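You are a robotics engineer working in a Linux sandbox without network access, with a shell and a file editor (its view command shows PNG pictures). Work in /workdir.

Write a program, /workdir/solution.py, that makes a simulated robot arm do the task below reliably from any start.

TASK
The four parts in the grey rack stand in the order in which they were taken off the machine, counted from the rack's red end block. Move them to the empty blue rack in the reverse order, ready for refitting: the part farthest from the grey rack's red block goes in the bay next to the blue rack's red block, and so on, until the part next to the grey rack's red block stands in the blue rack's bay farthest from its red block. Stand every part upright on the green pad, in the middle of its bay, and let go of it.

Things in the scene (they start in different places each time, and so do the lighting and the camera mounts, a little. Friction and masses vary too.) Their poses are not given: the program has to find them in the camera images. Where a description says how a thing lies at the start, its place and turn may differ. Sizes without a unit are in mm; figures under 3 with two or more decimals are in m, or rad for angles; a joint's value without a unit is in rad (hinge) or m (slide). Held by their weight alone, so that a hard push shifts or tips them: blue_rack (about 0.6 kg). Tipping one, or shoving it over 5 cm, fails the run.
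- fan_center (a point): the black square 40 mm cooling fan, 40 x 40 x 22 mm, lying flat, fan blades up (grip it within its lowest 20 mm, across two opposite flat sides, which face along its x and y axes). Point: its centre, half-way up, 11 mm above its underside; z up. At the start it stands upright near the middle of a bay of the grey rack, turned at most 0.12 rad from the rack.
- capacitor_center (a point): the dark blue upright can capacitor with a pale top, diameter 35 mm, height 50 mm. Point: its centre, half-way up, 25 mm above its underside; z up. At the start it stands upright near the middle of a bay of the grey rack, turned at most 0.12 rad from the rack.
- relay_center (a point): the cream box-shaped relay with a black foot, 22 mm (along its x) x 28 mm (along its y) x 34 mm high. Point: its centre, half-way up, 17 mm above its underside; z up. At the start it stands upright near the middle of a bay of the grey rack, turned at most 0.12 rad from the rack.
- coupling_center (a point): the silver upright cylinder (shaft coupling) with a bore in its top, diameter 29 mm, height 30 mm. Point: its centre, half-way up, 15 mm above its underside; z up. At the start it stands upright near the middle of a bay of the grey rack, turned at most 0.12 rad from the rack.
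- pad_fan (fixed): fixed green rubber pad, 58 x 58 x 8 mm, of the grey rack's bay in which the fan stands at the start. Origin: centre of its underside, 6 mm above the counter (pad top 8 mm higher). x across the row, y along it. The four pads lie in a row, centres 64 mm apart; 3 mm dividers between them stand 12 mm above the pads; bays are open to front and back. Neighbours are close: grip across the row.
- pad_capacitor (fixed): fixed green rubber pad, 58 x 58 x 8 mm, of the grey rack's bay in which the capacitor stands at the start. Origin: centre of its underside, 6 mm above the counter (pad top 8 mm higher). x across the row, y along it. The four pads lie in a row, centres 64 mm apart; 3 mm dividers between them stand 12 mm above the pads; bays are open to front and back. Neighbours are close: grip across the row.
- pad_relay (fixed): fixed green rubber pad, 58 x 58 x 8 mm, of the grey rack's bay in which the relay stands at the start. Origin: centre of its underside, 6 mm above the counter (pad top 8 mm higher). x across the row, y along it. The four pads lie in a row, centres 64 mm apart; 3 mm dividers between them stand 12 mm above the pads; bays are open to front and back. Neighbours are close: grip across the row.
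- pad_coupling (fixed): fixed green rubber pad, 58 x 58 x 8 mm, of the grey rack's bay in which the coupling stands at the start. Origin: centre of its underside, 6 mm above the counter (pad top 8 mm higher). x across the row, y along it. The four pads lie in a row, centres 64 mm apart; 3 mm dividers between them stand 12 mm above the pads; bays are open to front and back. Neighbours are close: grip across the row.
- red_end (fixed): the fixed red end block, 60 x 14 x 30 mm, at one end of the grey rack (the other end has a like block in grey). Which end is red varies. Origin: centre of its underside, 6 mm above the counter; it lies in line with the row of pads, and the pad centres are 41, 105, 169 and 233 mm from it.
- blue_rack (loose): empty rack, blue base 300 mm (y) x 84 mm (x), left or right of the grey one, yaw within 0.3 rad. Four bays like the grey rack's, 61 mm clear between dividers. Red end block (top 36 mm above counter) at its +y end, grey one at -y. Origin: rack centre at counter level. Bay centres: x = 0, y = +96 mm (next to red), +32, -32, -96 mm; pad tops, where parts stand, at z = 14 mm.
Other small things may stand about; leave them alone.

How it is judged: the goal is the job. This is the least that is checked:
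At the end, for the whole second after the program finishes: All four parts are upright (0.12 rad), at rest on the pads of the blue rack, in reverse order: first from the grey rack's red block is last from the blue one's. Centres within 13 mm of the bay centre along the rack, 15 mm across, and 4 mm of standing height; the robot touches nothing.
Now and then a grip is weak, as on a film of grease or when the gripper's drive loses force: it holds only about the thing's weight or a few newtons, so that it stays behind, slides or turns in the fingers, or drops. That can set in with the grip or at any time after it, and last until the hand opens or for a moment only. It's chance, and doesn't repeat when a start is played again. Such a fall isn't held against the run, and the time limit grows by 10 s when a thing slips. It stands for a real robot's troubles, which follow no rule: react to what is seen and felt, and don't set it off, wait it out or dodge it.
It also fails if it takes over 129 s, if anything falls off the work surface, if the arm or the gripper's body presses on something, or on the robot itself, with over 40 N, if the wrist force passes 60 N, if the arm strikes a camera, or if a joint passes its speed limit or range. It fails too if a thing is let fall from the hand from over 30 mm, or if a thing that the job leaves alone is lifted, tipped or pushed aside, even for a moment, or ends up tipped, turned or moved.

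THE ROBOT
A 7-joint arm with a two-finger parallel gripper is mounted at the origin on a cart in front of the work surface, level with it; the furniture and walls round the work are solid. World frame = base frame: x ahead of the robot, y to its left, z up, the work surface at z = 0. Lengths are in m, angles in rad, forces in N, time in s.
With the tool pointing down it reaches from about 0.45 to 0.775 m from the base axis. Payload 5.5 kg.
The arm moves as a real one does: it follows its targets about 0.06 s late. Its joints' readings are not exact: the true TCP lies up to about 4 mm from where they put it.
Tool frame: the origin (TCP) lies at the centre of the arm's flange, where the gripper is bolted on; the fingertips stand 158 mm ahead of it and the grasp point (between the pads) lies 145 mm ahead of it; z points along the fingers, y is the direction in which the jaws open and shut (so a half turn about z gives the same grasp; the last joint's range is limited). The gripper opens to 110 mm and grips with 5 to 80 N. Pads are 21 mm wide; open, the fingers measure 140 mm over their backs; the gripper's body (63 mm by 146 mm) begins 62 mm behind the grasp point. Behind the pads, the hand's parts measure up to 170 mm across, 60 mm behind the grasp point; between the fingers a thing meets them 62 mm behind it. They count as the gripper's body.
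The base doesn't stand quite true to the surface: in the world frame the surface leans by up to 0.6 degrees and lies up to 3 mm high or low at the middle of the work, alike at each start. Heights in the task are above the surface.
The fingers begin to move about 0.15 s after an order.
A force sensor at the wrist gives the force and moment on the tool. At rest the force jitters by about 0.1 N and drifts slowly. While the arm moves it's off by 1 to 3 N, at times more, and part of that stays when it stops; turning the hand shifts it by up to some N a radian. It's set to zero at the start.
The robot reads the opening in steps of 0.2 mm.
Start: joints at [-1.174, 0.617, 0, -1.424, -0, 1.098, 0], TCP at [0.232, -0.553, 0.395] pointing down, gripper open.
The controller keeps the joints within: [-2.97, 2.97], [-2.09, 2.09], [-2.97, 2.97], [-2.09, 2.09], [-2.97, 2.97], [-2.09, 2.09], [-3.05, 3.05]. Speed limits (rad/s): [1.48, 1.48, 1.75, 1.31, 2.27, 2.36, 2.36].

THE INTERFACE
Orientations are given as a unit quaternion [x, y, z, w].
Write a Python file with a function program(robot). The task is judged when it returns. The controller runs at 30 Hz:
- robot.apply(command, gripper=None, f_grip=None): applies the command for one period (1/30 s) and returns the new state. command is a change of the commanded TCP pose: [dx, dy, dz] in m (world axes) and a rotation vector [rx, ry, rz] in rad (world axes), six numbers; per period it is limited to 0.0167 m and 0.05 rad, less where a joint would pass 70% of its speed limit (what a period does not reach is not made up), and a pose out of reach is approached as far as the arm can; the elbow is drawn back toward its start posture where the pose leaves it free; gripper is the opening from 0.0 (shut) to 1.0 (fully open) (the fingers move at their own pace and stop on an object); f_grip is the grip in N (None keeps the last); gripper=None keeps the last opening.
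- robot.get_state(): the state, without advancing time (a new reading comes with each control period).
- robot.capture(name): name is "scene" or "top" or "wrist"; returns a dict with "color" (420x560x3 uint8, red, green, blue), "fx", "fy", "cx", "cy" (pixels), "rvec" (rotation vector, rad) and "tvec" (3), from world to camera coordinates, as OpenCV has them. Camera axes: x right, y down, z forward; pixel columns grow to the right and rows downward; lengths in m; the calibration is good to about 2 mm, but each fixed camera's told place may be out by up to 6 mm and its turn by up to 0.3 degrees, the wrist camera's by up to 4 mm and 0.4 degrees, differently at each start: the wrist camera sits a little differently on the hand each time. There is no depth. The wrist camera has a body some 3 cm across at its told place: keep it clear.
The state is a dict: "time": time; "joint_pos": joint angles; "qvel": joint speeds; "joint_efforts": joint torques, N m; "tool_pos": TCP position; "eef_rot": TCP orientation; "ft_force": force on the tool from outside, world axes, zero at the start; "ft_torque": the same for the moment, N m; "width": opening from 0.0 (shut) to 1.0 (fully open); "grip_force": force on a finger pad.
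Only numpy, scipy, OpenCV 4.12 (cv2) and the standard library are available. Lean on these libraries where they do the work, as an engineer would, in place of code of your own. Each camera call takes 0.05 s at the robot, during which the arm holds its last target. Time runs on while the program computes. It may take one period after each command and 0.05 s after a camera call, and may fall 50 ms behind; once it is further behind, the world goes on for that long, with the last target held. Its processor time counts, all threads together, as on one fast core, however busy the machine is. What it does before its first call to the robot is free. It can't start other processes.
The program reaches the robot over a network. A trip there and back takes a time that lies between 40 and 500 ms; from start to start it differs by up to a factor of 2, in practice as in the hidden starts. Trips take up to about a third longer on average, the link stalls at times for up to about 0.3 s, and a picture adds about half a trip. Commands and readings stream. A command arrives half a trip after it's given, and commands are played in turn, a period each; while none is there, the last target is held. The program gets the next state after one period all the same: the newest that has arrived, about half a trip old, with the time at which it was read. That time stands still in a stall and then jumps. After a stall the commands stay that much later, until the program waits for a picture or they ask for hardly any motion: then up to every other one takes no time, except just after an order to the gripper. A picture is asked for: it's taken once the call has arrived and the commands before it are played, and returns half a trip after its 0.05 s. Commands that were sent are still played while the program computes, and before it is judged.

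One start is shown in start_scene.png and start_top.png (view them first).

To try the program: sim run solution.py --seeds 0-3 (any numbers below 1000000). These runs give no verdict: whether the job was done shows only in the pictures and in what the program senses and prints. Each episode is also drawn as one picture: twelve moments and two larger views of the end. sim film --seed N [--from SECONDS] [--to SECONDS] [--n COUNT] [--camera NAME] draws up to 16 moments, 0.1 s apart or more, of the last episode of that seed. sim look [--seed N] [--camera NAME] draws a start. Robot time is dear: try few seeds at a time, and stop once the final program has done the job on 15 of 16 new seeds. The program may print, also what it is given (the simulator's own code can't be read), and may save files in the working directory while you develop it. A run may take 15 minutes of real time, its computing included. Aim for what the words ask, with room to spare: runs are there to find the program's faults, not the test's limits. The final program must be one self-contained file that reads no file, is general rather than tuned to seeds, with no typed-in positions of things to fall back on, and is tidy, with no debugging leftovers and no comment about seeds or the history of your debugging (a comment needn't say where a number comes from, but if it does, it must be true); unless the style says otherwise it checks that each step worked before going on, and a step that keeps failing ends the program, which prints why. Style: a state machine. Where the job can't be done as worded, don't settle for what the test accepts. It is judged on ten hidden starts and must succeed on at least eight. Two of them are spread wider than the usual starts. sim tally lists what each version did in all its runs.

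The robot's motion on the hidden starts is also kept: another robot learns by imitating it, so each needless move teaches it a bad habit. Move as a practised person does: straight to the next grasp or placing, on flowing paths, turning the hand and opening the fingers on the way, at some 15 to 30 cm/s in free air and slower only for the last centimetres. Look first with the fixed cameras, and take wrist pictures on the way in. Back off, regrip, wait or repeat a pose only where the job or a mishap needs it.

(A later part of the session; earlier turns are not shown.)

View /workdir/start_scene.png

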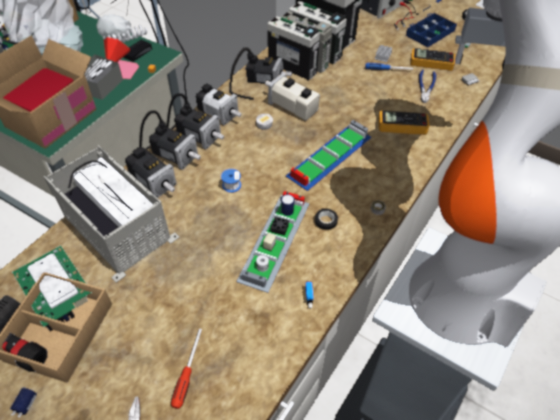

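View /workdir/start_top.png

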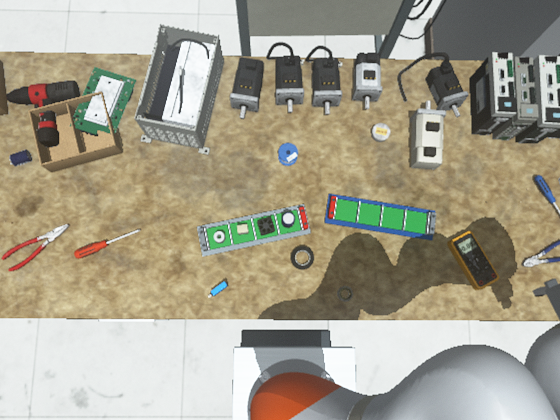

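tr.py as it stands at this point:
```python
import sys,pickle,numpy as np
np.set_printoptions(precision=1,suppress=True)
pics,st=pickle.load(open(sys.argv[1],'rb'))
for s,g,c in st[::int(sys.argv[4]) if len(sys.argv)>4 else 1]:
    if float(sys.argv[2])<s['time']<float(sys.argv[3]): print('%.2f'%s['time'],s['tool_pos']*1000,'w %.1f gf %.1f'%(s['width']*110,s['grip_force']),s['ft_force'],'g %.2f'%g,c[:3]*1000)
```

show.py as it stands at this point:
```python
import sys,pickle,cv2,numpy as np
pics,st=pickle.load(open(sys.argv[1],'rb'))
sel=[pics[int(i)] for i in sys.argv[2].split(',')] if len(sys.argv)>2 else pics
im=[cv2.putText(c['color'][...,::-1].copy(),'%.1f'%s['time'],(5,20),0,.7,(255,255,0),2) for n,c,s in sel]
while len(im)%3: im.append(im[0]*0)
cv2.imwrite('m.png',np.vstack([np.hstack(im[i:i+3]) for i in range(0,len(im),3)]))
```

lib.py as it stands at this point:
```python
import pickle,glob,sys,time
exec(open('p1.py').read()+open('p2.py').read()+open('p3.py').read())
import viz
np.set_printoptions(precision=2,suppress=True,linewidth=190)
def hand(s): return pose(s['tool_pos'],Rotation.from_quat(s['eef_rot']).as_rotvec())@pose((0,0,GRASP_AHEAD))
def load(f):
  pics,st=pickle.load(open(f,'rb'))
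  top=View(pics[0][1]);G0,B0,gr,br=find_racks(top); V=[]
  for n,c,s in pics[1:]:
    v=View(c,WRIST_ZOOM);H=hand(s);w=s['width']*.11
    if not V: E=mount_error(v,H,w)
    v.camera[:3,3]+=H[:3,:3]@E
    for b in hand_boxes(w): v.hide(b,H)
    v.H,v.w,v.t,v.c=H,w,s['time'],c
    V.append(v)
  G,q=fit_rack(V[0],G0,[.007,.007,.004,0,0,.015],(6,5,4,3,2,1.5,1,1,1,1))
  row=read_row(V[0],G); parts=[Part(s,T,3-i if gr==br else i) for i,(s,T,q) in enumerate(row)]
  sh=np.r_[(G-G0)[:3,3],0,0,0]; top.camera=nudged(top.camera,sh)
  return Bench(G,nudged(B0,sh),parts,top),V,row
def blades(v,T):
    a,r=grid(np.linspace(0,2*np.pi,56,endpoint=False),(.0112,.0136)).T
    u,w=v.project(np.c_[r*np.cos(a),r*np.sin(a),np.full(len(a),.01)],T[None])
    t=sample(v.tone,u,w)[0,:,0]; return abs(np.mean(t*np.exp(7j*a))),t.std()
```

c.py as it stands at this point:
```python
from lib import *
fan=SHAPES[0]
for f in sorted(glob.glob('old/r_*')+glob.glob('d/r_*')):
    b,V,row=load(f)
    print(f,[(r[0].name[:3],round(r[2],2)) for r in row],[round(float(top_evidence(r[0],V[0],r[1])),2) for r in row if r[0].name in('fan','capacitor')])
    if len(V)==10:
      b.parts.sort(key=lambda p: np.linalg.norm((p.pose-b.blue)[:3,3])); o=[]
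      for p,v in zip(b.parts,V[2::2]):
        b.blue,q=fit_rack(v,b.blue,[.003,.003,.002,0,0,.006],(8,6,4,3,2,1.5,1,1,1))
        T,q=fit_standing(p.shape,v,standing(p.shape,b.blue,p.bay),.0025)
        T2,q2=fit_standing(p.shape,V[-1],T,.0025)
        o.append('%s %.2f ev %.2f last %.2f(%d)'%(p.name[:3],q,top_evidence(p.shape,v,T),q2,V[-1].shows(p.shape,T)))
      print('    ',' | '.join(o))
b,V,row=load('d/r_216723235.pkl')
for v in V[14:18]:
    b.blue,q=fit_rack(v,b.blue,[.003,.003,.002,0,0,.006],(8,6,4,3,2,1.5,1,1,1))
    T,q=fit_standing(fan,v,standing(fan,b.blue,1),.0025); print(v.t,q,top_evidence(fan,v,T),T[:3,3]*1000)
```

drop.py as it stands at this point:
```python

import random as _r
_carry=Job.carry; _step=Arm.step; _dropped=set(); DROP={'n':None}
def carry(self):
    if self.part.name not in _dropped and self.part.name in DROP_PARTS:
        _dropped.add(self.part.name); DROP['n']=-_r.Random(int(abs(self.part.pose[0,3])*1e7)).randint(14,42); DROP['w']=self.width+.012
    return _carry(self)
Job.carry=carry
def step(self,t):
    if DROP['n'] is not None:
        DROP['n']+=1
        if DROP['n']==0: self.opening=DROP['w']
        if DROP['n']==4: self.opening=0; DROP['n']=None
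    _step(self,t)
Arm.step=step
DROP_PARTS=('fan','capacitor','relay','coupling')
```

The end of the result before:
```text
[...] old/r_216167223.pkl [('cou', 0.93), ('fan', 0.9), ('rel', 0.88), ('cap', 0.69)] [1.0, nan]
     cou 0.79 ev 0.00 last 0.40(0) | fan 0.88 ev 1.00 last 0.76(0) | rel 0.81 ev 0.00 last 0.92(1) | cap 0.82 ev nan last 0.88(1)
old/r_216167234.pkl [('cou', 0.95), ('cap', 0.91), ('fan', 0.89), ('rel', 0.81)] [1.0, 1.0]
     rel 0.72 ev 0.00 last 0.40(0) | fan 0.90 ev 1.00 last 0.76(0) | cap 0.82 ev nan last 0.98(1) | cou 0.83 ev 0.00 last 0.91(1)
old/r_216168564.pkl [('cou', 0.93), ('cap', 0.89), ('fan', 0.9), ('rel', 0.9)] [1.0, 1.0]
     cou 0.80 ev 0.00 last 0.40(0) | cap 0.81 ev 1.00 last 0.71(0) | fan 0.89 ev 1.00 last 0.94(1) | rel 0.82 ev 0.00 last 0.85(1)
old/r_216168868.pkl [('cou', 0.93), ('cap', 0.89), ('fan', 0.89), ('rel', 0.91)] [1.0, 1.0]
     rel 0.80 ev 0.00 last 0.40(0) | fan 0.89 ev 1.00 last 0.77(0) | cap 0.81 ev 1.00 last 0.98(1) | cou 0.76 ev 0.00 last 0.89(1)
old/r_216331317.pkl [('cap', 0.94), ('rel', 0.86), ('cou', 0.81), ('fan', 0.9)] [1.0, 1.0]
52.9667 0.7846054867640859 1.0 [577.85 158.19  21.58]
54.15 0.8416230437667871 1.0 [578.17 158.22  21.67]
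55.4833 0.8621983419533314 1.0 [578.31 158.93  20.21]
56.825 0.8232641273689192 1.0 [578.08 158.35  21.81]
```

```bash
cd /workdir; sed -i 's/randint(14,42)/randint(10,30)/' drop.py; mv d/r_* old/; cat p1.py p2.py p3.py wrap.py drop.py > devdrop.py; sim run devdrop.py --seeds 10-12
```

```text
seed 10: ran (97.77 s, 3.27 s of it while the program computed)
  peaks (forces smoothed over 0.04 s; joint_speed as a share of its limit): {'wrist_N': 26.19, 'joint_speed': 0.52}
  printed:
    from the grey rack's red block: capacitor, relay, coupling, fan
    7.5 s: the capacitor slipped out of the fingers
    8.9 s: the capacitor is not in plain sight
    18.4 s: the capacitor is not yet standing in its bay
    38.0 s: the capacitor stands in its bay
    43.0 s: the relay has moved in the fingers
    43.0 s: the relay has not got to its place yet
    45.9 s: the relay has moved in the fingers
    54.3 s: the relay stands in its bay
    58.7 s: the coupling slipped out of the fingers
    67.2 s: the coupling is not yet standing in its bay
    85.0 s: the coupling stands in its bay
    88.8 s: the fan slipped out of the fingers
    95.0 s: the fan stands in its bay
    96.2 s: done
    survey@0.0 read@0.0 choose@3.9 reach@3.9 grip@5.2 carry@5.8 lost@7.5 locate@7.5 locate@8.9 choose@11.6 [capacitor [591. -47.  12.] tilt 1.54 axis [0.94 0.33 0.03]] reach@11.6 grip@13.1 carry@13.6 check_hold@15.3 lower@15.6 release@17.9 [dz -3.2 F 7] choose@18.4 [capacitor [595. -60.  15.] tilt 1.57 axis [0. 1. 0.]] locate@18.4 choose@21.6 [capacitor [598. -59.  12.] tilt 1.53 axis [-0.01  1.    0.05]] reach@21.6 grip@25.1 carry@25.4 check_hold@29.5 lower@29.8 release@31.4 [dz 1.2 F 10] choose@31.8 [capacitor [595. -72.  22.] tilt 0.00 axis [-0. -0.  1.]] reach@31.8 grip@34.5 carry@34.8 check_hold@36.2 lower@36.4 release@37.5 [dz -0.7 F 20] choose@38.0 reach@38.0 grip@40.5 carry@40.9 check_hold@42.8 carry@43.0 check_hold@45.7 lower@45.9 release@47.8 [dz -3.0 F 10] choose@48.4 [relay [ 611. -128.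   10.] tilt 0.00 axis [-0.  0.  1.]] reach@48.4 grip@50.8 carry@51.4 check_hold@52.5 lower@52.8 release@53.9 [dz -1.3 F -1] choose@54.3 reach@54.3 grip@56.8 carry@57.1 lost@58.7 locate@58.7 choose@60.7 [coupling [537.  28.  10.] tilt 1.55 axis [0.62 0.78 0.02]] reach@60.7 grip@63.5 carry@63.9 check_hold@65.5 lower@65.7 release@66.8 [dz 2.9 F 15] choose@67.2 [coupling [580.   0.   8.] tilt 1.57 axis [ 0.  1. -0.]] locate@67.2 choose@70.0 [coupling [582.   2.  10.] tilt 1.56 axis [-0.    1.    0.01]] reach@70.0 grip@73.0 carry@73.5 check_hold@77.7 lower@78.0 release@79.2 [dz 1.0 F 12] choose@79.7 [coupling [580.   3.  12.] tilt 0.00 axis [-0.  0.  1.]] reach@79.7 grip@82.4 carry@82.7 check_hold@83.9 lower@84.1 release@84.6 [dz 5.8 F 28] choose@85.0 reach@85.0 grip@87.4 carry@87.7 lost@88.8 locate@88.8 choose@89.9 [fan [557. 250.  21.] tilt 0.00 axis [0. 0. 1.]] reach@89.9 grip@91.2 carry@91.5 check_hold@93.3 lower@93.5 release@94.5 [dz -0.2 F 18] choose@95.0 finish@95.0 delay 0.10
    [('capacitor', [-0.2, -7.3, 0.7]), ('relay', [-0.8, -1.6, -0.9]), ('coupling', [0.5, -0.9, 0.7]), ('fan', [0.4, -0.7, 0.0])]
    d/r_217005369.pkl
seed 11: ran (119.41 s, 2.91 s of it while the program computed)
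  peaks (forces smoothed over 0.04 s; joint_speed as a share of its limit): {'wrist_N': 29.49, 'joint_speed': 0.52}
  printed:
    from the grey rack's red block: fan, relay, coupling, capacitor
    7.4 s: the fan slipped out of the fingers
    8.5 s: the fan is not in plain sight
    21.7 s: the fan is not yet standing in its bay
    42.8 s: the fan stands in its bay
    47.2 s: the relay slipped out of the fingers
    68.1 s: the relay stands in its bay
    72.2 s: the coupling slipped out of the fingers
    77.6 s: the coupling stands in its bay
    81.8 s: the capacitor slipped out of the fingers
    95.1 s: the capacitor is not yet standing in its bay
    116.8 s: the capacitor stands in its bay
    117.9 s: done
    survey@0.0 read@0.0 choose@4.0 reach@4.0 grip@5.4 carry@5.8 lost@7.4 locate@7.4 locate@8.5 choose@11.1 [fan [ 446. -120.    5.] tilt 3.07 axis [-0.01  0.07 -1.  ]] reach@11.1 grip@14.3 carry@14.7 check_hold@19.1 lower@19.4 release@21.1 [dz 0.4 F 13] choose@21.7 [fan [ 445. -135.   17.] tilt 1.57 axis [-0.  1. -0.]] locate@21.7 choose@25.2 [fan [ 444. -134.   13.] tilt 1.54 axis [0.01 1.   0.03]] reach@25.2 grip@28.6 carry@29.0 check_hold@33.5 lower@33.7 release@35.9 [dz -3.2 F 1] choose@36.6 [fan [ 446. -120.    8.] tilt 0.00 axis [-0.  0.  1.]] reach@36.6 grip@39.3 carry@39.6 check_hold@40.9 lower@41.2 release@42.3 [dz -0.6 F 23] choose@42.8 reach@42.8 grip@45.1 carry@45.6 lost@47.2 locate@47.2 choose@49.8 [relay [449. -72.   6.] tilt 1.57 axis [ 0.98 -0.22  0.  ]] reach@49.8 grip@53.9 carry@54.5 check_hold@59.7 lower@60.2 release@61.1 [dz 3.9 F 13] choose@61.6 [relay [ 445. -106.   10.] tilt 0.00 axis [-0.  0.  1.]] reach@61.6 grip@64.6 carry@65.1 check_hold@66.4 lower@66.7 release@67.6 [dz 0.5 F 16] choose@68.1 reach@68.1 grip@70.4 carry@70.8 lost@72.2 locate@72.2 choose@73.2 [coupling [569.  16.  13.] tilt 0.00 axis [0. 0. 1.]] reach@73.2 grip@74.5 carry@74.9 check_hold@76.2 lower@76.5 release@77.1 [dz 1.7 F 28] choose@77.6 reach@77.6 grip@80.0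 carry@80.4 lost@81.8 locate@81.8 choose@84.5 [capacitor [623. 123.  13.] tilt 1.60 axis [ 0.78 -0.63 -0.03]] reach@84.5 grip@88.4 carry@88.8 check_hold@92.9 lower@93.2 release@94.6 [dz 0.7 F 11] choose@95.1 [capacitor [430. 180.  15.] tilt 1.57 axis [ 0. -1.  0.]] locate@95.1 choose@98.9 [capacitor [430. 178.  13.] tilt 1.60 axis [-0.   -1.   -0.03]] reach@98.9 grip@102.3 carry@102.7 check_hold@107.3 lower@107.5 release@109.5 [dz -2.5 F 14] choose@110.1 [capacitor [430. 180.  23.] tilt 0.00 axis [-0.  0.  1.]] reach@110.1 grip@112.8 carry@113.4 check_hold@115.1 lower@115.5 release@116.3 [dz 0.9 F 13] choose@116.8 finish@116.8 delay 0.14
    [('fan', [0.8, -1.3, 2.6]), ('relay', [0.7, -2.4, -0.7]), ('coupling', [0.1, 0.2, -0.1]), ('capacitor', [0.1, -0.3, 0.0])]
    d/r_217037729.pkl
seed 12: ran (141.06 s, 3.26 s of it while the program computed)
  peaks (forces smoothed over 0.04 s; joint_speed as a share of its limit): {'wrist_N': 35.67, 'joint_speed': 0.52}
  printed:
    from the grey rack's red block: relay, capacitor, coupling, fan
    7.1 s: the relay has moved in the fingers
    7.1 s: the relay has not got to its place yet
    9.1 s: the relay has not got to its place yet
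    11.2 s: the relay has moved in the fingers
    13.3 s: the relay is not yet standing in its bay
    23.9 s: the relay has moved in the fingers
    26.6 s: the relay is not yet standing in its bay
    33.6 s: the relay stands in its bay
    37.4 s: the capacitor slipped out of the fingers
    43.4 s: the capacitor slipped out of the fingers
    64.2 s: the capacitor stands in its bay
    68.2 s: the coupling slipped out of the fingers
    74.9 s: the coupling stands in its bay
    80.0 s: the fan slipped out of the fingers
    89.5 s: the fan is not yet standing in its bay
    103.1 s: the fan is not yet standing in its bay
    116.8 s: the fan is not yet standing in its bay
    130.4 s: the fan is not yet standing in its bay
    138.3 s: the fan stands in its bay
    139.5 s: done
    survey@0.0 read@0.0 choose@2.2 reach@2.2 grip@3.8 carry@4.3 check_hold@5.6 carry@7.1 check_hold@7.9 carry@9.1 check_hold@11.0 lower@11.2 release@12.8 [dz -1.5 F 9] choose@13.3 [relay [610. -45.  10.] tilt 1.57 axis [-0.  1. -0.]] locate@13.3 choose@16.3 [relay [613. -39.   8.] tilt 1.52 axis [0.03 1.   0.05]] reach@16.3 grip@19.4 carry@19.7 check_hold@23.8 lower@23.9 release@26.1 [dz -4.6 F 2] choose@26.6 [relay [610. -60.  13.] tilt 0.00 axis [-0. -0.  1.]] locate@26.6 choose@28.8 [relay [610. -66.  13.] tilt 0.00 axis [-0. -0.  1.]] reach@28.8 grip@29.9 carry@30.5 check_hold@31.7 lower@32.1 release@33.1 [dz 0.2 F 27] choose@33.6 reach@33.6 grip@35.5 carry@35.9 lost@37.4 locate@37.4 choose@39.7 [capacitor [614. -99.  10.] tilt 1.53 axis [0.99 0.12 0.04]] reach@39.7 grip@41.2 carry@41.5 lost@43.4 locate@43.4 choose@46.6 [capacitor [621. -75.  12.] tilt 1.52 axis [0.28 0.96 0.05]] reach@46.6 grip@50.0 carry@50.6 check_hold@55.4 lower@55.7 release@56.7 [dz 3.6 F 10] choose@57.1 [capacitor [640. -14.  21.] tilt 0.00 axis [-0.  0.  1.]] reach@57.1 grip@60.7 carry@61.1 check_hold@62.5 lower@62.7 release@63.7 [dz -0.2 F 20] choose@64.2 reach@64.2 grip@66.6 carry@66.9 lost@68.2 locate@68.2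 choose@69.3 [coupling [ 569. -203.   23.] tilt 0.00 axis [0. 0. 1.]] reach@69.3 grip@70.6 carry@71.1 check_hold@73.1 lower@73.5 release@74.5 [dz -0.1 F 21] choose@74.9 reach@74.9 grip@77.9 carry@78.4 lost@80.0 locate@80.0 choose@82.8 [fan [ 574. -265.   27.] tilt 1.57 axis [ 0.95 -0.32  0.  ]] reach@82.8 grip@84.2 carry@84.6 check_hold@87.2 lower@87.4 release@89.0 [dz -0.6 F 21] choose@89.5 [fan [ 475. -180.   14.] tilt 1.57 axis [0. 1. 0.]] locate@89.5 choose@92.8 [fan [ 477. -179.   14.] tilt 1.60 axis [ 0.01 -1.   -0.03]] reach@92.8 grip@95.7 carry@96.0 check_hold@100.4 lower@100.8 release@102.5 [dz -0.2 F 10] choose@103.1 [fan [ 475. -180.    4.] tilt 0.00 axis [-0.  0.  1.]] locate@103.1 choose@107.1 [fan [ 476. -176.    4.] tilt 3.11 axis [ 0.01  0.03 -1.  ]] reach@107.1 grip@110.3 carry@110.7 check_hold@115.0 lower@115.4 release@116.3 [dz 3.1 F 10] choose@116.8 [fan [ 475. -180.   14.] tilt 1.57 axis [-0.  1.  0.]] locate@116.8 choose@120.2 [fan [ 475. -179.   13.] tilt 1.55 axis [-0.01  1.    0.02]] reach@120.2 grip@124.2 carry@124.5 check_hold@128.8 lower@129.1 release@129.9 [dz 3.4 F 13] choose@130.4 [fan [ 475. -165.    4.] tilt 0.00 axis [-0.  0.  1.]] locate@130.4 choose@132.9 [fan [ 475. -164.    4.] tilt 0.00 axis [-0.  0.  1.]] reach@132.9 grip@134.0 carry@134.4 check_hold@136.7 lower@136.9 release@137.9 [dz -0.6 F 17] choose@138.3 finish@138.3 delay 0.11
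    [('relay', [0.5, 0.0, -1.2]), ('capacitor', [0.1, -1.0, -0.5]), ('coupling', [0.2, -1.0, -0.5]), ('fan', [0.2, -0.8, 0.0])]
    d/r_217077995.pkl
seed 10 drawn, picture: /workdir/pics/film_19_10.png
seed 11 drawn, picture: /workdir/pics/film_19_11.png
seed 12 drawn, picture: /workdir/pics/film_19_12.png
3 run
```

```bash
cd /workdir; python3 - <<'E'
import pickle
for f in('d/r_217005369.pkl','d/r_217077995.pkl'):
    p,s=pickle.load(open(f,'rb')); print([(i,round(x[2]['time'],1)) for i,x in enumerate(p)])
E
python3 tr.py d/r_217077995.pkl 4.6 9.2 3 | cut -c1-90
```

```text
[(0, 0.1), (1, 3.9), (2, 8.9), (3, 10.1), (4, 11.6), (5, 15.6), (6, 18.4), (7, 20.4), (8, 21.6), (9, 29.8), (10, 31.8), (11, 36.4), (12, 38.0), (13, 43.0), (14, 45.9), (15, 48.4), (16, 52.8), (17, 54.3), (18, 59.7), (19, 60.7), (20, 65.7), (21, 67.2), (22, 68.9), (23, 70.0), (24, 78.0), (25, 79.7), (26, 84.1), (27, 85.0), (28, 89.9), (29, 93.5), (30, 95.0), (31, 96.2)]
[(0, 0.1), (1, 2.2), (2, 6.0), (3, 7.1), (4, 8.1), (5, 9.1), (6, 11.2), (7, 13.3), (8, 15.1), (9, 16.3), (10, 23.9), (11, 26.6), (12, 28.8), (13, 32.1), (14, 33.6), (15, 38.8), (16, 39.7), (17, 45.4), (18, 46.6), (19, 55.7), (20, 57.1), (21, 62.7), (22, 64.2), (23, 69.3), (24, 73.5), (25, 74.9), (26, 81.3), (27, 82.8), (28, 87.4), (29, 89.5), (30, 91.6), (31, 92.8), (32, 100.8), (33, 103.1), (34, 105.9), (35, 107.1), (36, 115.4), (37, 116.8), (38, 119.1), (39, 120.2), (40, 129.1), (41, 130.4), (42, 132.9), (43, 136.9), (44, 138.3), (45, 139.5)]
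4.67 [ 575.9 -193.4  176.9] w 21.4 gf 14.9 [-0.   0.  -2.8] g 0.00 [-1.5  5.5  3.8]
4.77 [ 575.5 -192.2  187.1] w 21.4 gf 14.9 [ 1.4  0.  -1.3] g 0.00 [-2.2  8.2  2.1]
4.87 [ 573.6 -184.7  201.2] w 21.4 gf 14.9 [ 0.3 -2.   0.4] g 0.00 [-2.4  9.   0.6]
4.97 [ 569.2 -167.9  212.4] w 21.4 gf 14.9 [-0.1 -2.   1.8] g 0.00 [-2.4  9.   0. ]
5.07 [ 562.7 -143.4  218.5] w 21.4 gf 14.9 [-1.  -0.6  0.7] g 0.00 [-2.4  9.  -0. ]
5.17 [ 555.6 -116.4  220.3] w 21.4 gf 14.9 [-1.6  2.2  0.1] g 0.00 [-2.4  9.  -0.5]
5.27 [548.3 -89.2 220.3] w 21.4 gf 14.9 [0.7 0.8 0.5] g 0.31 [-2.   7.7 -1.5]
5.37 [541.1 -62.2 220. ] w 21.4 gf 14.9 [-0.8  1.1 -0.8] g 0.00 [-1.2  4.6 -2.5]
5.47 [534.1 -35.7 218.2] w 21.4 gf 14.9 [-2.3  0.3  0.7] g 0.00 [-0.3  1.  -2.8]
5.57 [528.2 -13.4 213.6] w 27.1 gf 0.0 [-1.5  3.3  0.7] g 0.00 [ 0.   0.  -0.9]
5.67 [524.6  -0.1 206. ] w 32.6 gf 0.0 [-1.2  2.3 -1.7] g 0.00 [0. 0. 0.]
6.05 [524.9   3.  196.4] w 22.1 gf 16.2 [ 8.1 -3.2 34. ] g 0.00 [0. 0. 0.]
6.15 [524.8   3.  196.4] w 22.1 gf 16.2 [ 8.2 -3.6 33.8] g 0.00 [0. 0. 0.]
6.25 [524.8   3.  196.4] w 22.1 gf 16.2 [ 8.1 -3.3 33.8] g 0.00 [0. 0. 0.]
6.35 [524.9   3.  196.4] w 22.1 gf 16.2 [ 8.1 -3.4 33.8] g 0.00 [0. 0. 0.]
6.45 [524.9   3.  196.4] w 22.1 gf 16.2 [ 8.3 -3.3 33.8] g 0.00 [0. 0. 0.]
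6.55 [524.9   3.  196.4] w 22.1 gf 16.2 [ 8.2 -3.3 33.8] g 0.00 [0. 0. 0.]
6.65 [524.9   3.  196.4] w 22.1 gf 16.2 [ 8.2 -3.3 33.6] g 0.00 [0. 0. 0.]
6.75 [524.8   3.  196.4] w 22.1 gf 16.2 [ 8.3 -3.5 33.6] g 0.00 [0. 0. 0.]
6.85 [524.8   3.  196.4] w 22.1 gf 16.2 [ 8.1 -3.3 33.8] g 0.00 [0. 0. 0.]
7.29 [524.9   3.  196.4] w 22.1 gf 16.2 [ 8.2 -3.3 33.8] g 0.00 [0.  0.  0.2]
7.39 [524.8   3.  196.5] w 22.1 gf 16.0 [ 8.3 -3.4 30.9] g 0.00 [0.  0.  1.6]
7.49 [524.2   3.2 198.2] w 22.1 gf 14.4 [ 0.3  0.5 -0.1] g 0.00 [ 0.1 -0.   4.5]
7.59 [523.5   3.2 206.2] w 22.1 gf 14.5 [-0.3  0.2 -0.9] g 0.00 [ 1.3 -0.7  6.3]
7.69 [525.1   2.5 222.1] w 22.1 gf 14.5 [ 1.4 -0.4  8.5] g 0.00 [-0.5  0.2 -2.1]
7.79 [525.1   2.4 223.1] w 22.1 gf 14.5 [0.4 0.9 1.6] g 0.00 [-0.5  0.2 -1.8]
7.89 [523.3   3.1 216.5] w 22.1 gf 14.5 [-0.2  0.2 -1.6] g 0.00 [-0.1  0.  -0.2]
8.13 [522.3   3.4 213. ] w 22.1 gf 14.5 [-0.3  0.4 -0.3] g 0.00 [0. 0. 0.]
8.23 [522.3   3.4 213.1] w 22.1 gf 14.5 [-0.3  0.5 -0.2] g 0.00 [0. 0. 0.]
8.32 [522.3   3.4 213.1] w 22.1 gf 14.5 [-0.3  0.2 -0.3] g 0.00 [0. 0. 0.]
8.43 [522.3   3.4 213.1] w 22.1 gf 14.5 [-0.3  0.2 -0.1] g 0.00 [0. 0. 0.]
8.53 [522.3   3.4 213.1] w 22.1 gf 14.5 [-0.3  0.3 -0.1] g 0.00 [0. 0. 0.]
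8.63 [522.3   3.4 213.1] w 22.1 gf 14.5 [-0.2  0.3 -0. ] g 0.00 [0. 0. 0.]
8.73 [522.3   3.4 213.1] w 22.1 gf 14.5 [-0.4  0.3 -0.1] g 0.00 [0. 0. 0.]
8.83 [522.3   3.4 213.1] w 22.1 gf 14.5 [-0.3  0.3 -0.1] g 0.00 [0. 0. 0.]
8.93 [522.3   3.4 213.1] w 22.1 gf 14.5 [-0.3  0.3 -0.1] g 0.00 [0. 0. 0.]
9.18 [522.3   3.4 213.1] w 22.1 gf 14.5 [-0.3  0.2 -0.3] g 0.00 [0.  0.  0.4]
```

```bash
cd /workdir; python3 show.py d/r_217005369.pkl 11,12,13,14,17,27,29,30,31; cp m.png m0.png; python3 show.py d/r_217077995.pkl 2,5,6,10,11,26,27,30,31,32,33,34
```

View /workdir/m0.png

View /workdir/m.png

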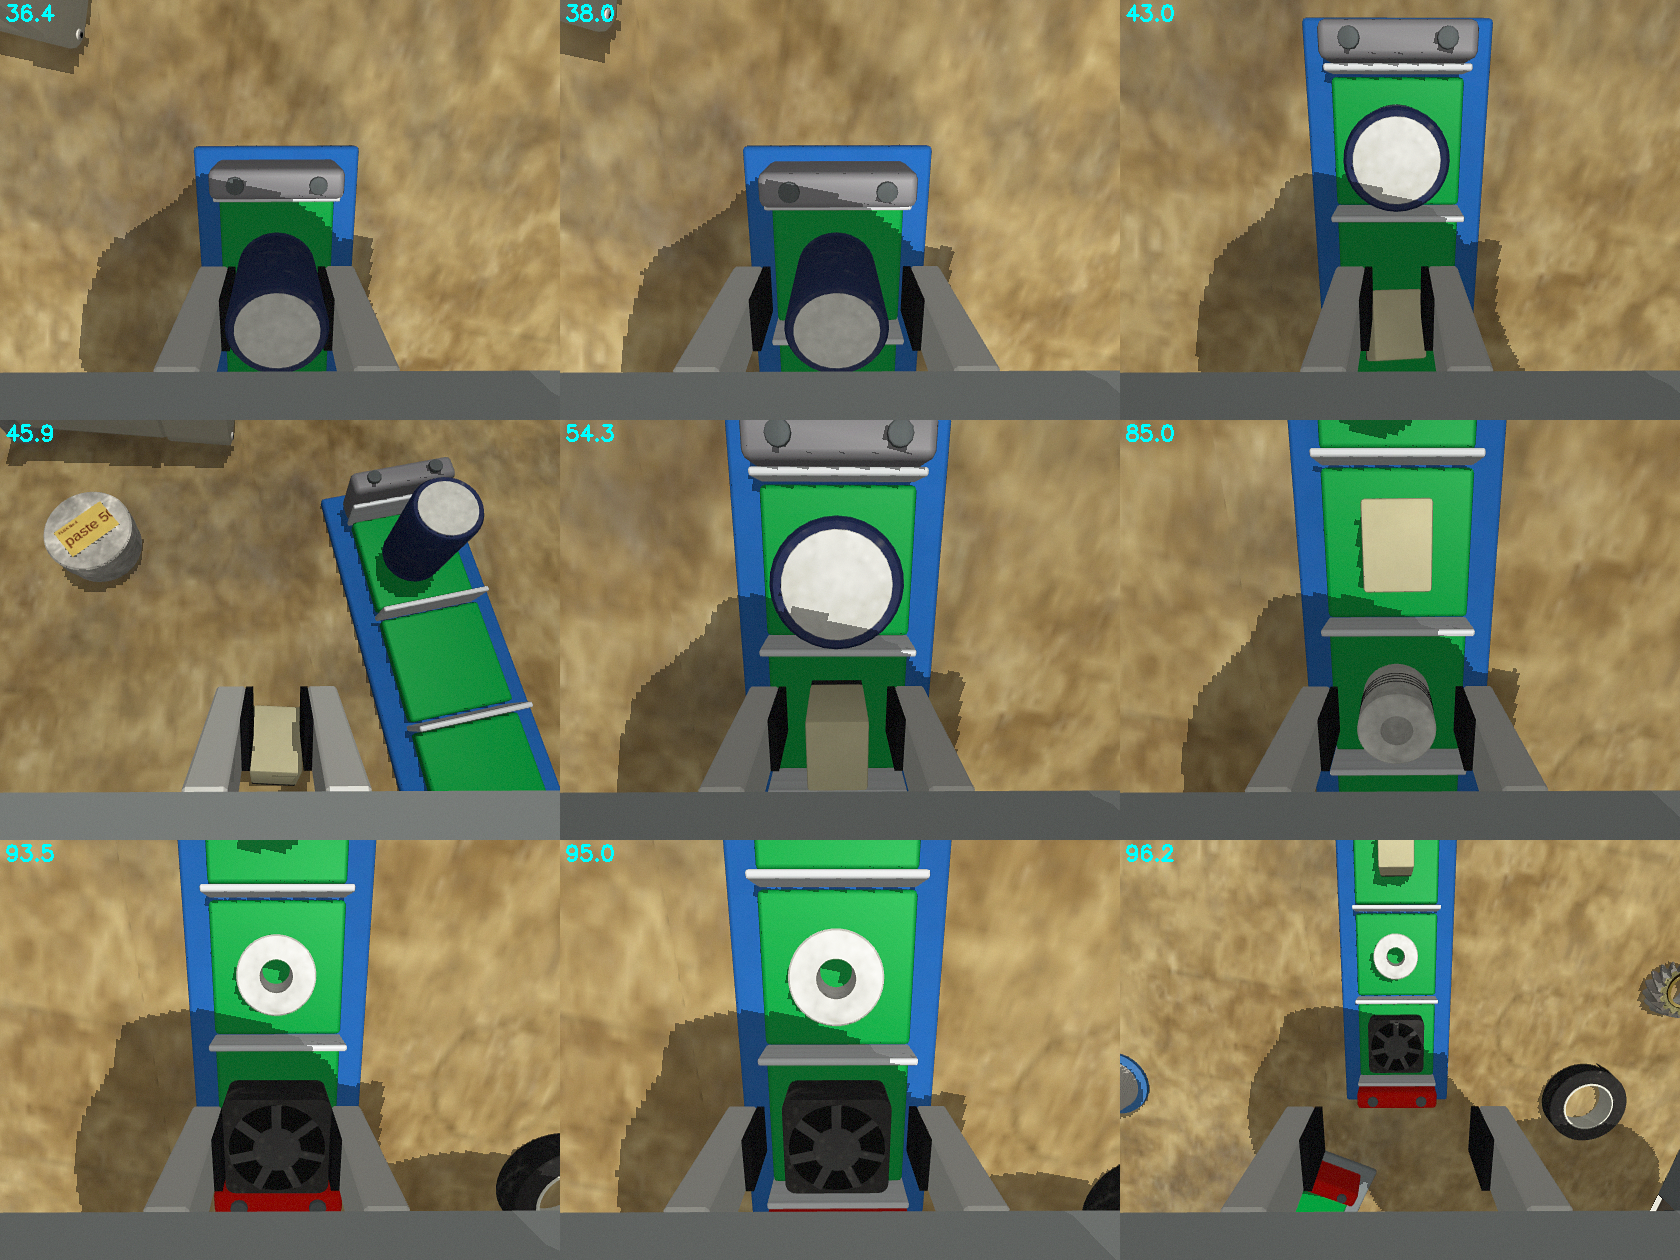

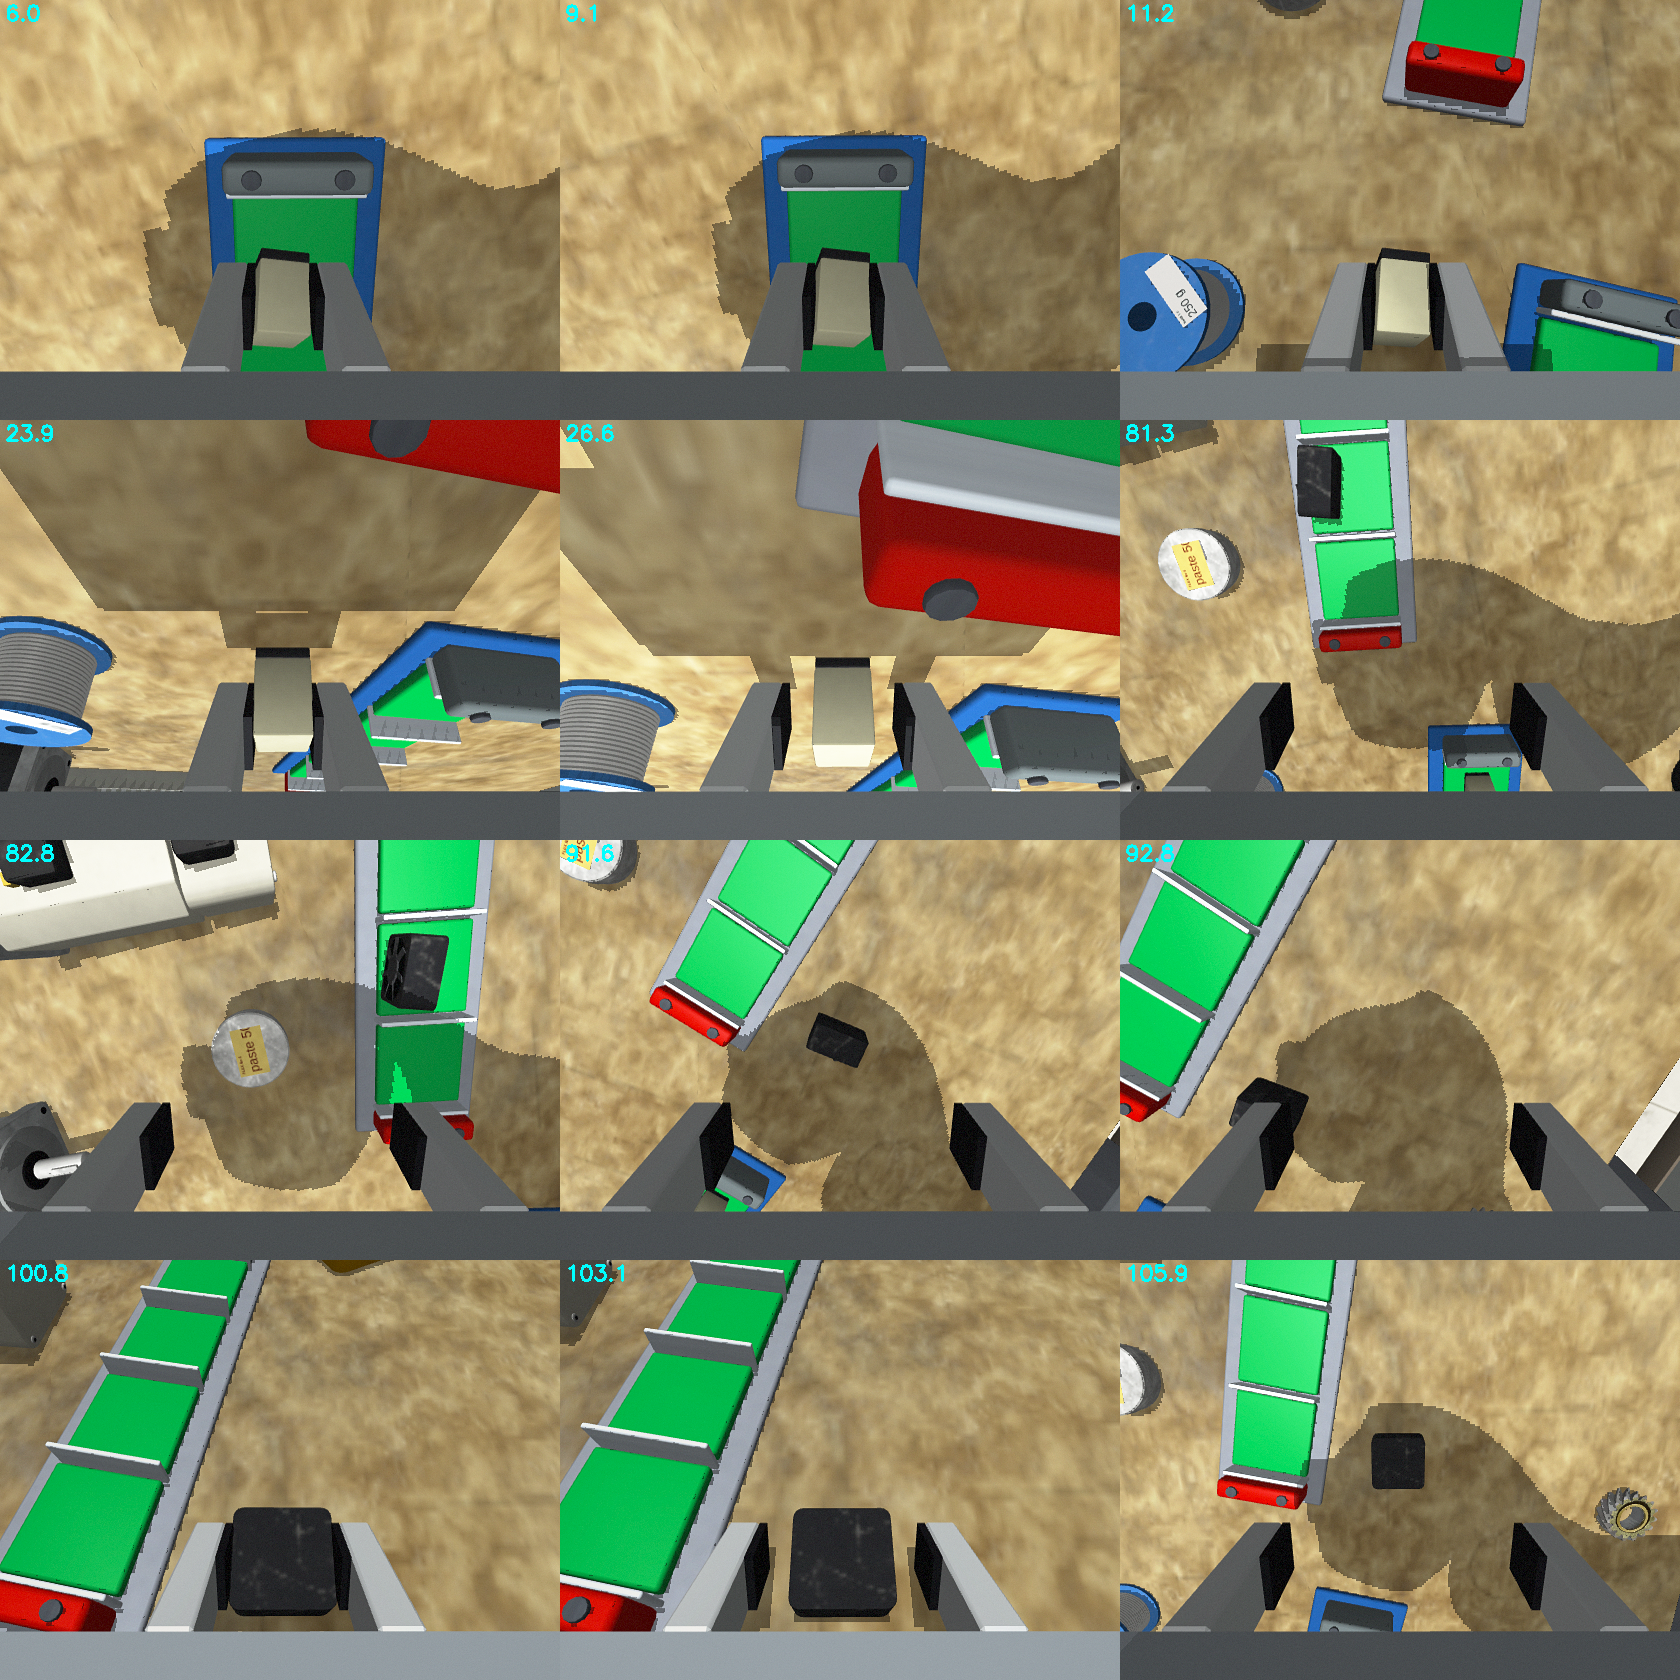

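```bash
cd /workdir; cat > c.py <<'E'
from lib import *
b,V,row=load('d/r_217005369.pkl'); cap=SHAPES[1]; ims=[]
for i in (11,12,13,17,18,20,23,26,28,29,31):
    v=V[i-1]
    B,q=fit_rack(v,b.blue,[.003,.003,.002,0,0,.006],(8,6,4,3,2,1.5,1,1,1))
    B2,q2=fit_rack(v,b.blue,[0.003, 0.003, 0, 0, 0, 0.015], (6, 4, 3, 2, 1.5, 1, 1))
    if q>.45: b.blue=B
    S=standing(cap,B,0); T,q3=fit_standing(cap,v,S,.0025)
    print(i,B[:3,3]*1000,round(yaw_of(B),3),round(q,2),'|',B2[:3,3]*1000,round(yaw_of(B2),3),round(q2,2),v.shows(cap,S),(np.linalg.inv(S)@T)[:3,3]*1000,round(q3,2))
    if i in(18,23): im=viz.big(v.c,1); viz.shape(im,v,cap,T,k=1); ims.append(im)
cv2.imwrite('m.png',np.hstack(ims))
E
python3 c.py
```

View /workdir/m.png

```text
11 [ 511.86 -151.44   -4.06] 0.203 0.59 | [ 511.53 -151.8    -2.76] 0.208 0.57 True [-2.49  7.13  0.  ] 0.59
12 [ 511.09 -151.26   -4.98] 0.209 0.64 | [ 511.12 -151.65   -4.06] 0.21 0.63 True [0.33 0.21 0.  ] 0.82
13 [ 509.99 -145.03   -5.02] 0.208 0.78 | [ 510.02 -145.04   -4.98] 0.207 0.78 True [ 0.26 -0.55  0.  ] 0.95
17 [ 509.8  -145.2    -4.82] 0.207 0.82 | [ 509.8  -145.11   -5.02] 0.207 0.82 True [ 0.29 -0.55  0.  ] 0.97
18 [ 510.68 -143.79   -6.07] 0.207 0.95 | [ 510.75 -143.9    -4.82] 0.206 0.92 False [ 0.01 -0.01  0.  ] 0.4
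20 [ 509.39 -146.18   -6.37] 0.212 0.88 | [ 509.61 -146.13   -6.07] 0.212 0.87 False [ 0.01 -0.01  0.  ] 0.4
23 [ 510.11 -144.4    -7.19] 0.21 0.85 | [ 510.44 -144.46   -6.37] 0.209 0.83 False [ 0.01 -0.01  0.  ] 0.4
26 [ 509.87 -144.81   -5.06] 0.206 0.77 | [ 509.78 -144.69   -7.19] 0.207 0.61 False [ 0.52 -0.3   0.  ] 0.5
28 [ 509.87 -144.81   -5.06] 0.206 0.0 | [ 509.87 -144.81   -5.06] 0.206 0.0 False [ 0.01 -0.01  0.  ] 0.4
29 [ 509.76 -144.78   -4.72] 0.205 0.82 | [ 509.76 -144.69   -5.06] 0.206 0.81 False [ 0.01 -0.01  0.  ] 0.4
31 [ 510.43 -143.78   -4.76] 0.206 0.93 | [ 510.43 -143.86   -4.72] 0.206 0.94 False [ 0.01 -0.01  0.  ] 0.4
```

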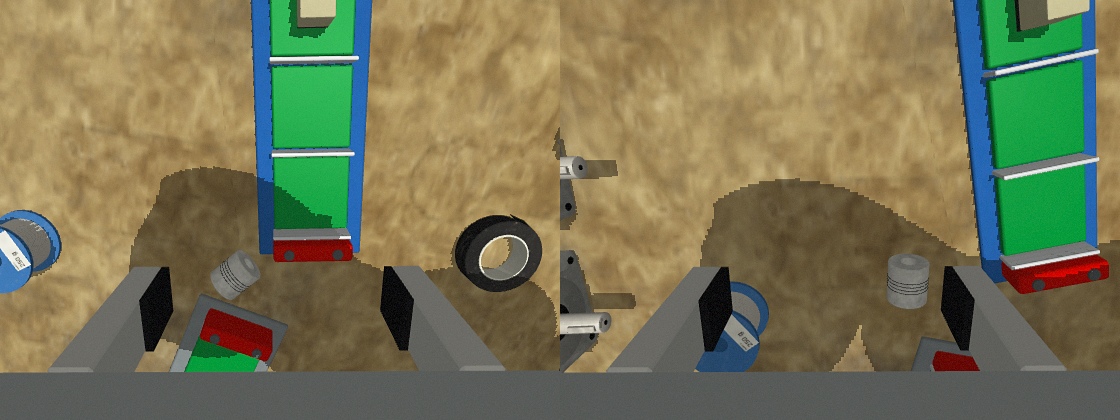

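```bash
cd /workdir; cat > c.py <<'E'
from lib import *
b,V,row=load('d/r_217005369.pkl'); print(b.blue[:3,3])
for i in range(2,14):
    B,q=fit_rack(V[i-1],b.blue,[.004,.004,.002,0,0,.006],(8,6,4,3,2,1.5,1,1,1)); print(i,B[:3,3]*1000,round(q,2))
E
python3 c.py;  python3 tr.py d/r_217005369.pkl 41.6 44.2 2 | cut -c1-90
```

```text
[ 0.51 -0.15 -0.  ]
2 [ 511.99 -150.11   -5.06] 0.92
3 [ 511.58 -149.84   -6.51] 0.88
4 [ 510.89 -150.58   -4.44] 0.95
5 [ 509.29 -150.31   -2.76] 0.0
6 [ 509.29 -150.31   -2.76] 0.0
7 [ 511.23 -150.39   -7.43] 0.88
8 [ 511.56 -150.43   -5.59] 0.93
9 [ 511.26 -150.99   -3.14] 0.69
10 [ 511.52 -151.89   -2.83] 0.59
11 [ 511.83 -151.37   -4.21] 0.59
12 [ 511.46 -151.24   -4.51] 0.58
13 [ 510.11 -145.04   -4.88] 0.81
41.62 [540.5 114.5 222.9] w 21.4 gf 15.0 [-0.9 -2.3 -1.3] g 0.00 [-0.7 -9.3  0. ]
41.68 [539.1  95.8 223.3] w 25.9 gf 0.0 [ 0.6 -2.4 -0.9] g 0.00 [-0.7 -9.3  0. ]
41.75 [537.7  77.1 223.3] w 32.1 gf 0.0 [ 0.2 -1.6  0.1] g 0.00 [-0.7 -9.3  0. ]
41.82 [536.3  58.5 223.3] w 28.6 gf 0.0 [ 0.6  0.4 -0.2] g 0.00 [-0.7 -9.3  0. ]
41.88 [534.9  39.9 223.2] w 20.9 gf 14.8 [-0.3 -1.1 -1.7] g 0.00 [-0.7 -9.3  0. ]
41.95 [533.5  21.3 223.2] w 20.9 gf 14.8 [ 1.1 -1.   0.2] g 0.00 [-0.7 -9.3  0. ]
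42.02 [532.1   2.7 223.2] w 20.9 gf 14.8 [ 0.6 -0.2  1.2] g 0.00 [-0.7 -9.3  0. ]
42.08 [530.7 -16.  223.3] w 20.9 gf 14.8 [-1.1  1.4  1. ] g 0.00 [-0.7 -9.3  0. ]
42.15 [529.3 -34.6 223.2] w 20.9 gf 14.8 [0.3 1.5 0.8] g 0.00 [-0.7 -9.3 -0. ]
42.22 [527.9 -53.2 223.2] w 20.9 gf 14.8 [-0.4 -0.2  0.8] g 0.00 [-0.7 -9.3  0. ]
42.27 [526.7 -69.5 223.2] w 20.9 gf 14.8 [-0.1  0.5 -0.3] g 0.00 [-0.7 -9.3 -0. ]
42.34 [525.3 -88.1 223.2] w 20.9 gf 14.8 [-0.6 -0.6 -1.9] g 0.00 [-0.7 -9.3 -0.4]
42.42 [ 523.7 -109.   223.1] w 20.9 gf 14.8 [-0.7  1.6  1. ] g 0.00 [-0.7 -8.8 -1.1]
42.48 [ 522.3 -127.6  222.5] w 20.9 gf 14.8 [-1.8 -0.6  0.6] g 0.00 [-0.6 -7.5 -1.8]
42.55 [ 521.  -145.5  220.8] w 20.9 gf 14.8 [-0.8 -1.8  0.8] g 0.00 [-0.4 -5.2 -2.5]
42.61 [ 519.9 -159.5  218.1] w 20.9 gf 14.8 [ 0.6 -2.8 -1.4] g 0.00 [-0.2 -2.8 -3.1]
42.68 [ 518.8 -173.3  213. ] w 20.9 gf 14.8 [-0.4 -3.1 -0.8] g 0.00 [-0.  -0.6 -2.6]
42.75 [ 518.3 -180.3  207.1] w 20.9 gf 14.9 [ 0.3 -4.1  3. ] g 0.00 [ 0.   0.  -1.2]
42.81 [ 518.2 -182.8  202.5] w 20.9 gf 15.0 [ 0.6 -3.8  4. ] g 0.00 [ 0.   0.  -0.3]
42.88 [ 518.1 -183.   198.4] w 20.7 gf 14.9 [ 0.3 -1.7  1.4] g 0.00 [0. 0. 0.]
43.33 [ 518.1 -182.9  197.1] w 19.9 gf 15.0 [-0.1 -1.7  1.4] g 0.00 [0.  0.  0.4]
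43.39 [ 518.1 -182.9  197.2] w 19.9 gf 15.0 [-0.4 -1.6  0.7] g 0.00 [0.  0.  1.6]
43.46 [ 518.1 -182.8  198.1] w 19.9 gf 15.0 [-0.5 -0.  -2.1] g 0.00 [0.  0.  3.4]
43.52 [ 518.  -182.8  201.3] w 19.9 gf 15.0 [-0.3 -0.2 -2.9] g 0.00 [0.  0.  5.5]
43.59 [ 518.1 -182.8  206.1] w 19.9 gf 15.0 [-0.9  0.1 -2.8] g 0.00 [0.1 0.  7.1]
43.66 [ 518.  -182.7  214.3] w 19.9 gf 15.0 [-1.5 -0.3 -3.1] g 0.00 [1.2 0.5 7.2]
43.72 [ 518.1 -182.7  225.3] w 19.9 gf 15.0 [-0.7 -1.2 -2.3] g 0.00 [2.6 1.2 5.8]
43.79 [ 519.7 -182.1  241.5] w 19.9 gf 15.0 [-2.3 -1.   1.4] g 0.00 [3.2 1.6 3.6]
43.85 [ 523.2 -180.7  253. ] w 19.9 gf 15.0 [-0.5 -1.   1.4] g 0.00 [2.4 3.  1.9]
43.92 [ 529.8 -177.6  263.7] w 19.9 gf 15.0 [ 0.4 -0.4  1.7] g 0.00 [1.7 2.8 0.9]
43.99 [ 535.2 -172.8  269. ] w 19.9 gf 15.0 [ 0.2 -0.4  0. ] g 0.00 [1.3 2.6 0.5]
44.06 [ 539.2 -166.9  271.5] w 19.9 gf 15.0 [-1.   0.9 -1.5] g 0.00 [1.2 2.5 0.2]
44.12 [ 542.2 -161.3  272.8] w 19.9 gf 15.0 [ 0.4  0.1 -0.9] g 0.00 [1.1 2.4 0.1]
44.19 [ 544.7 -156.1  273.4] w 19.9 gf 15.0 [-0.7  0.2 -0.3] g 0.00 [ 1.1  2.4 -0. ]
```

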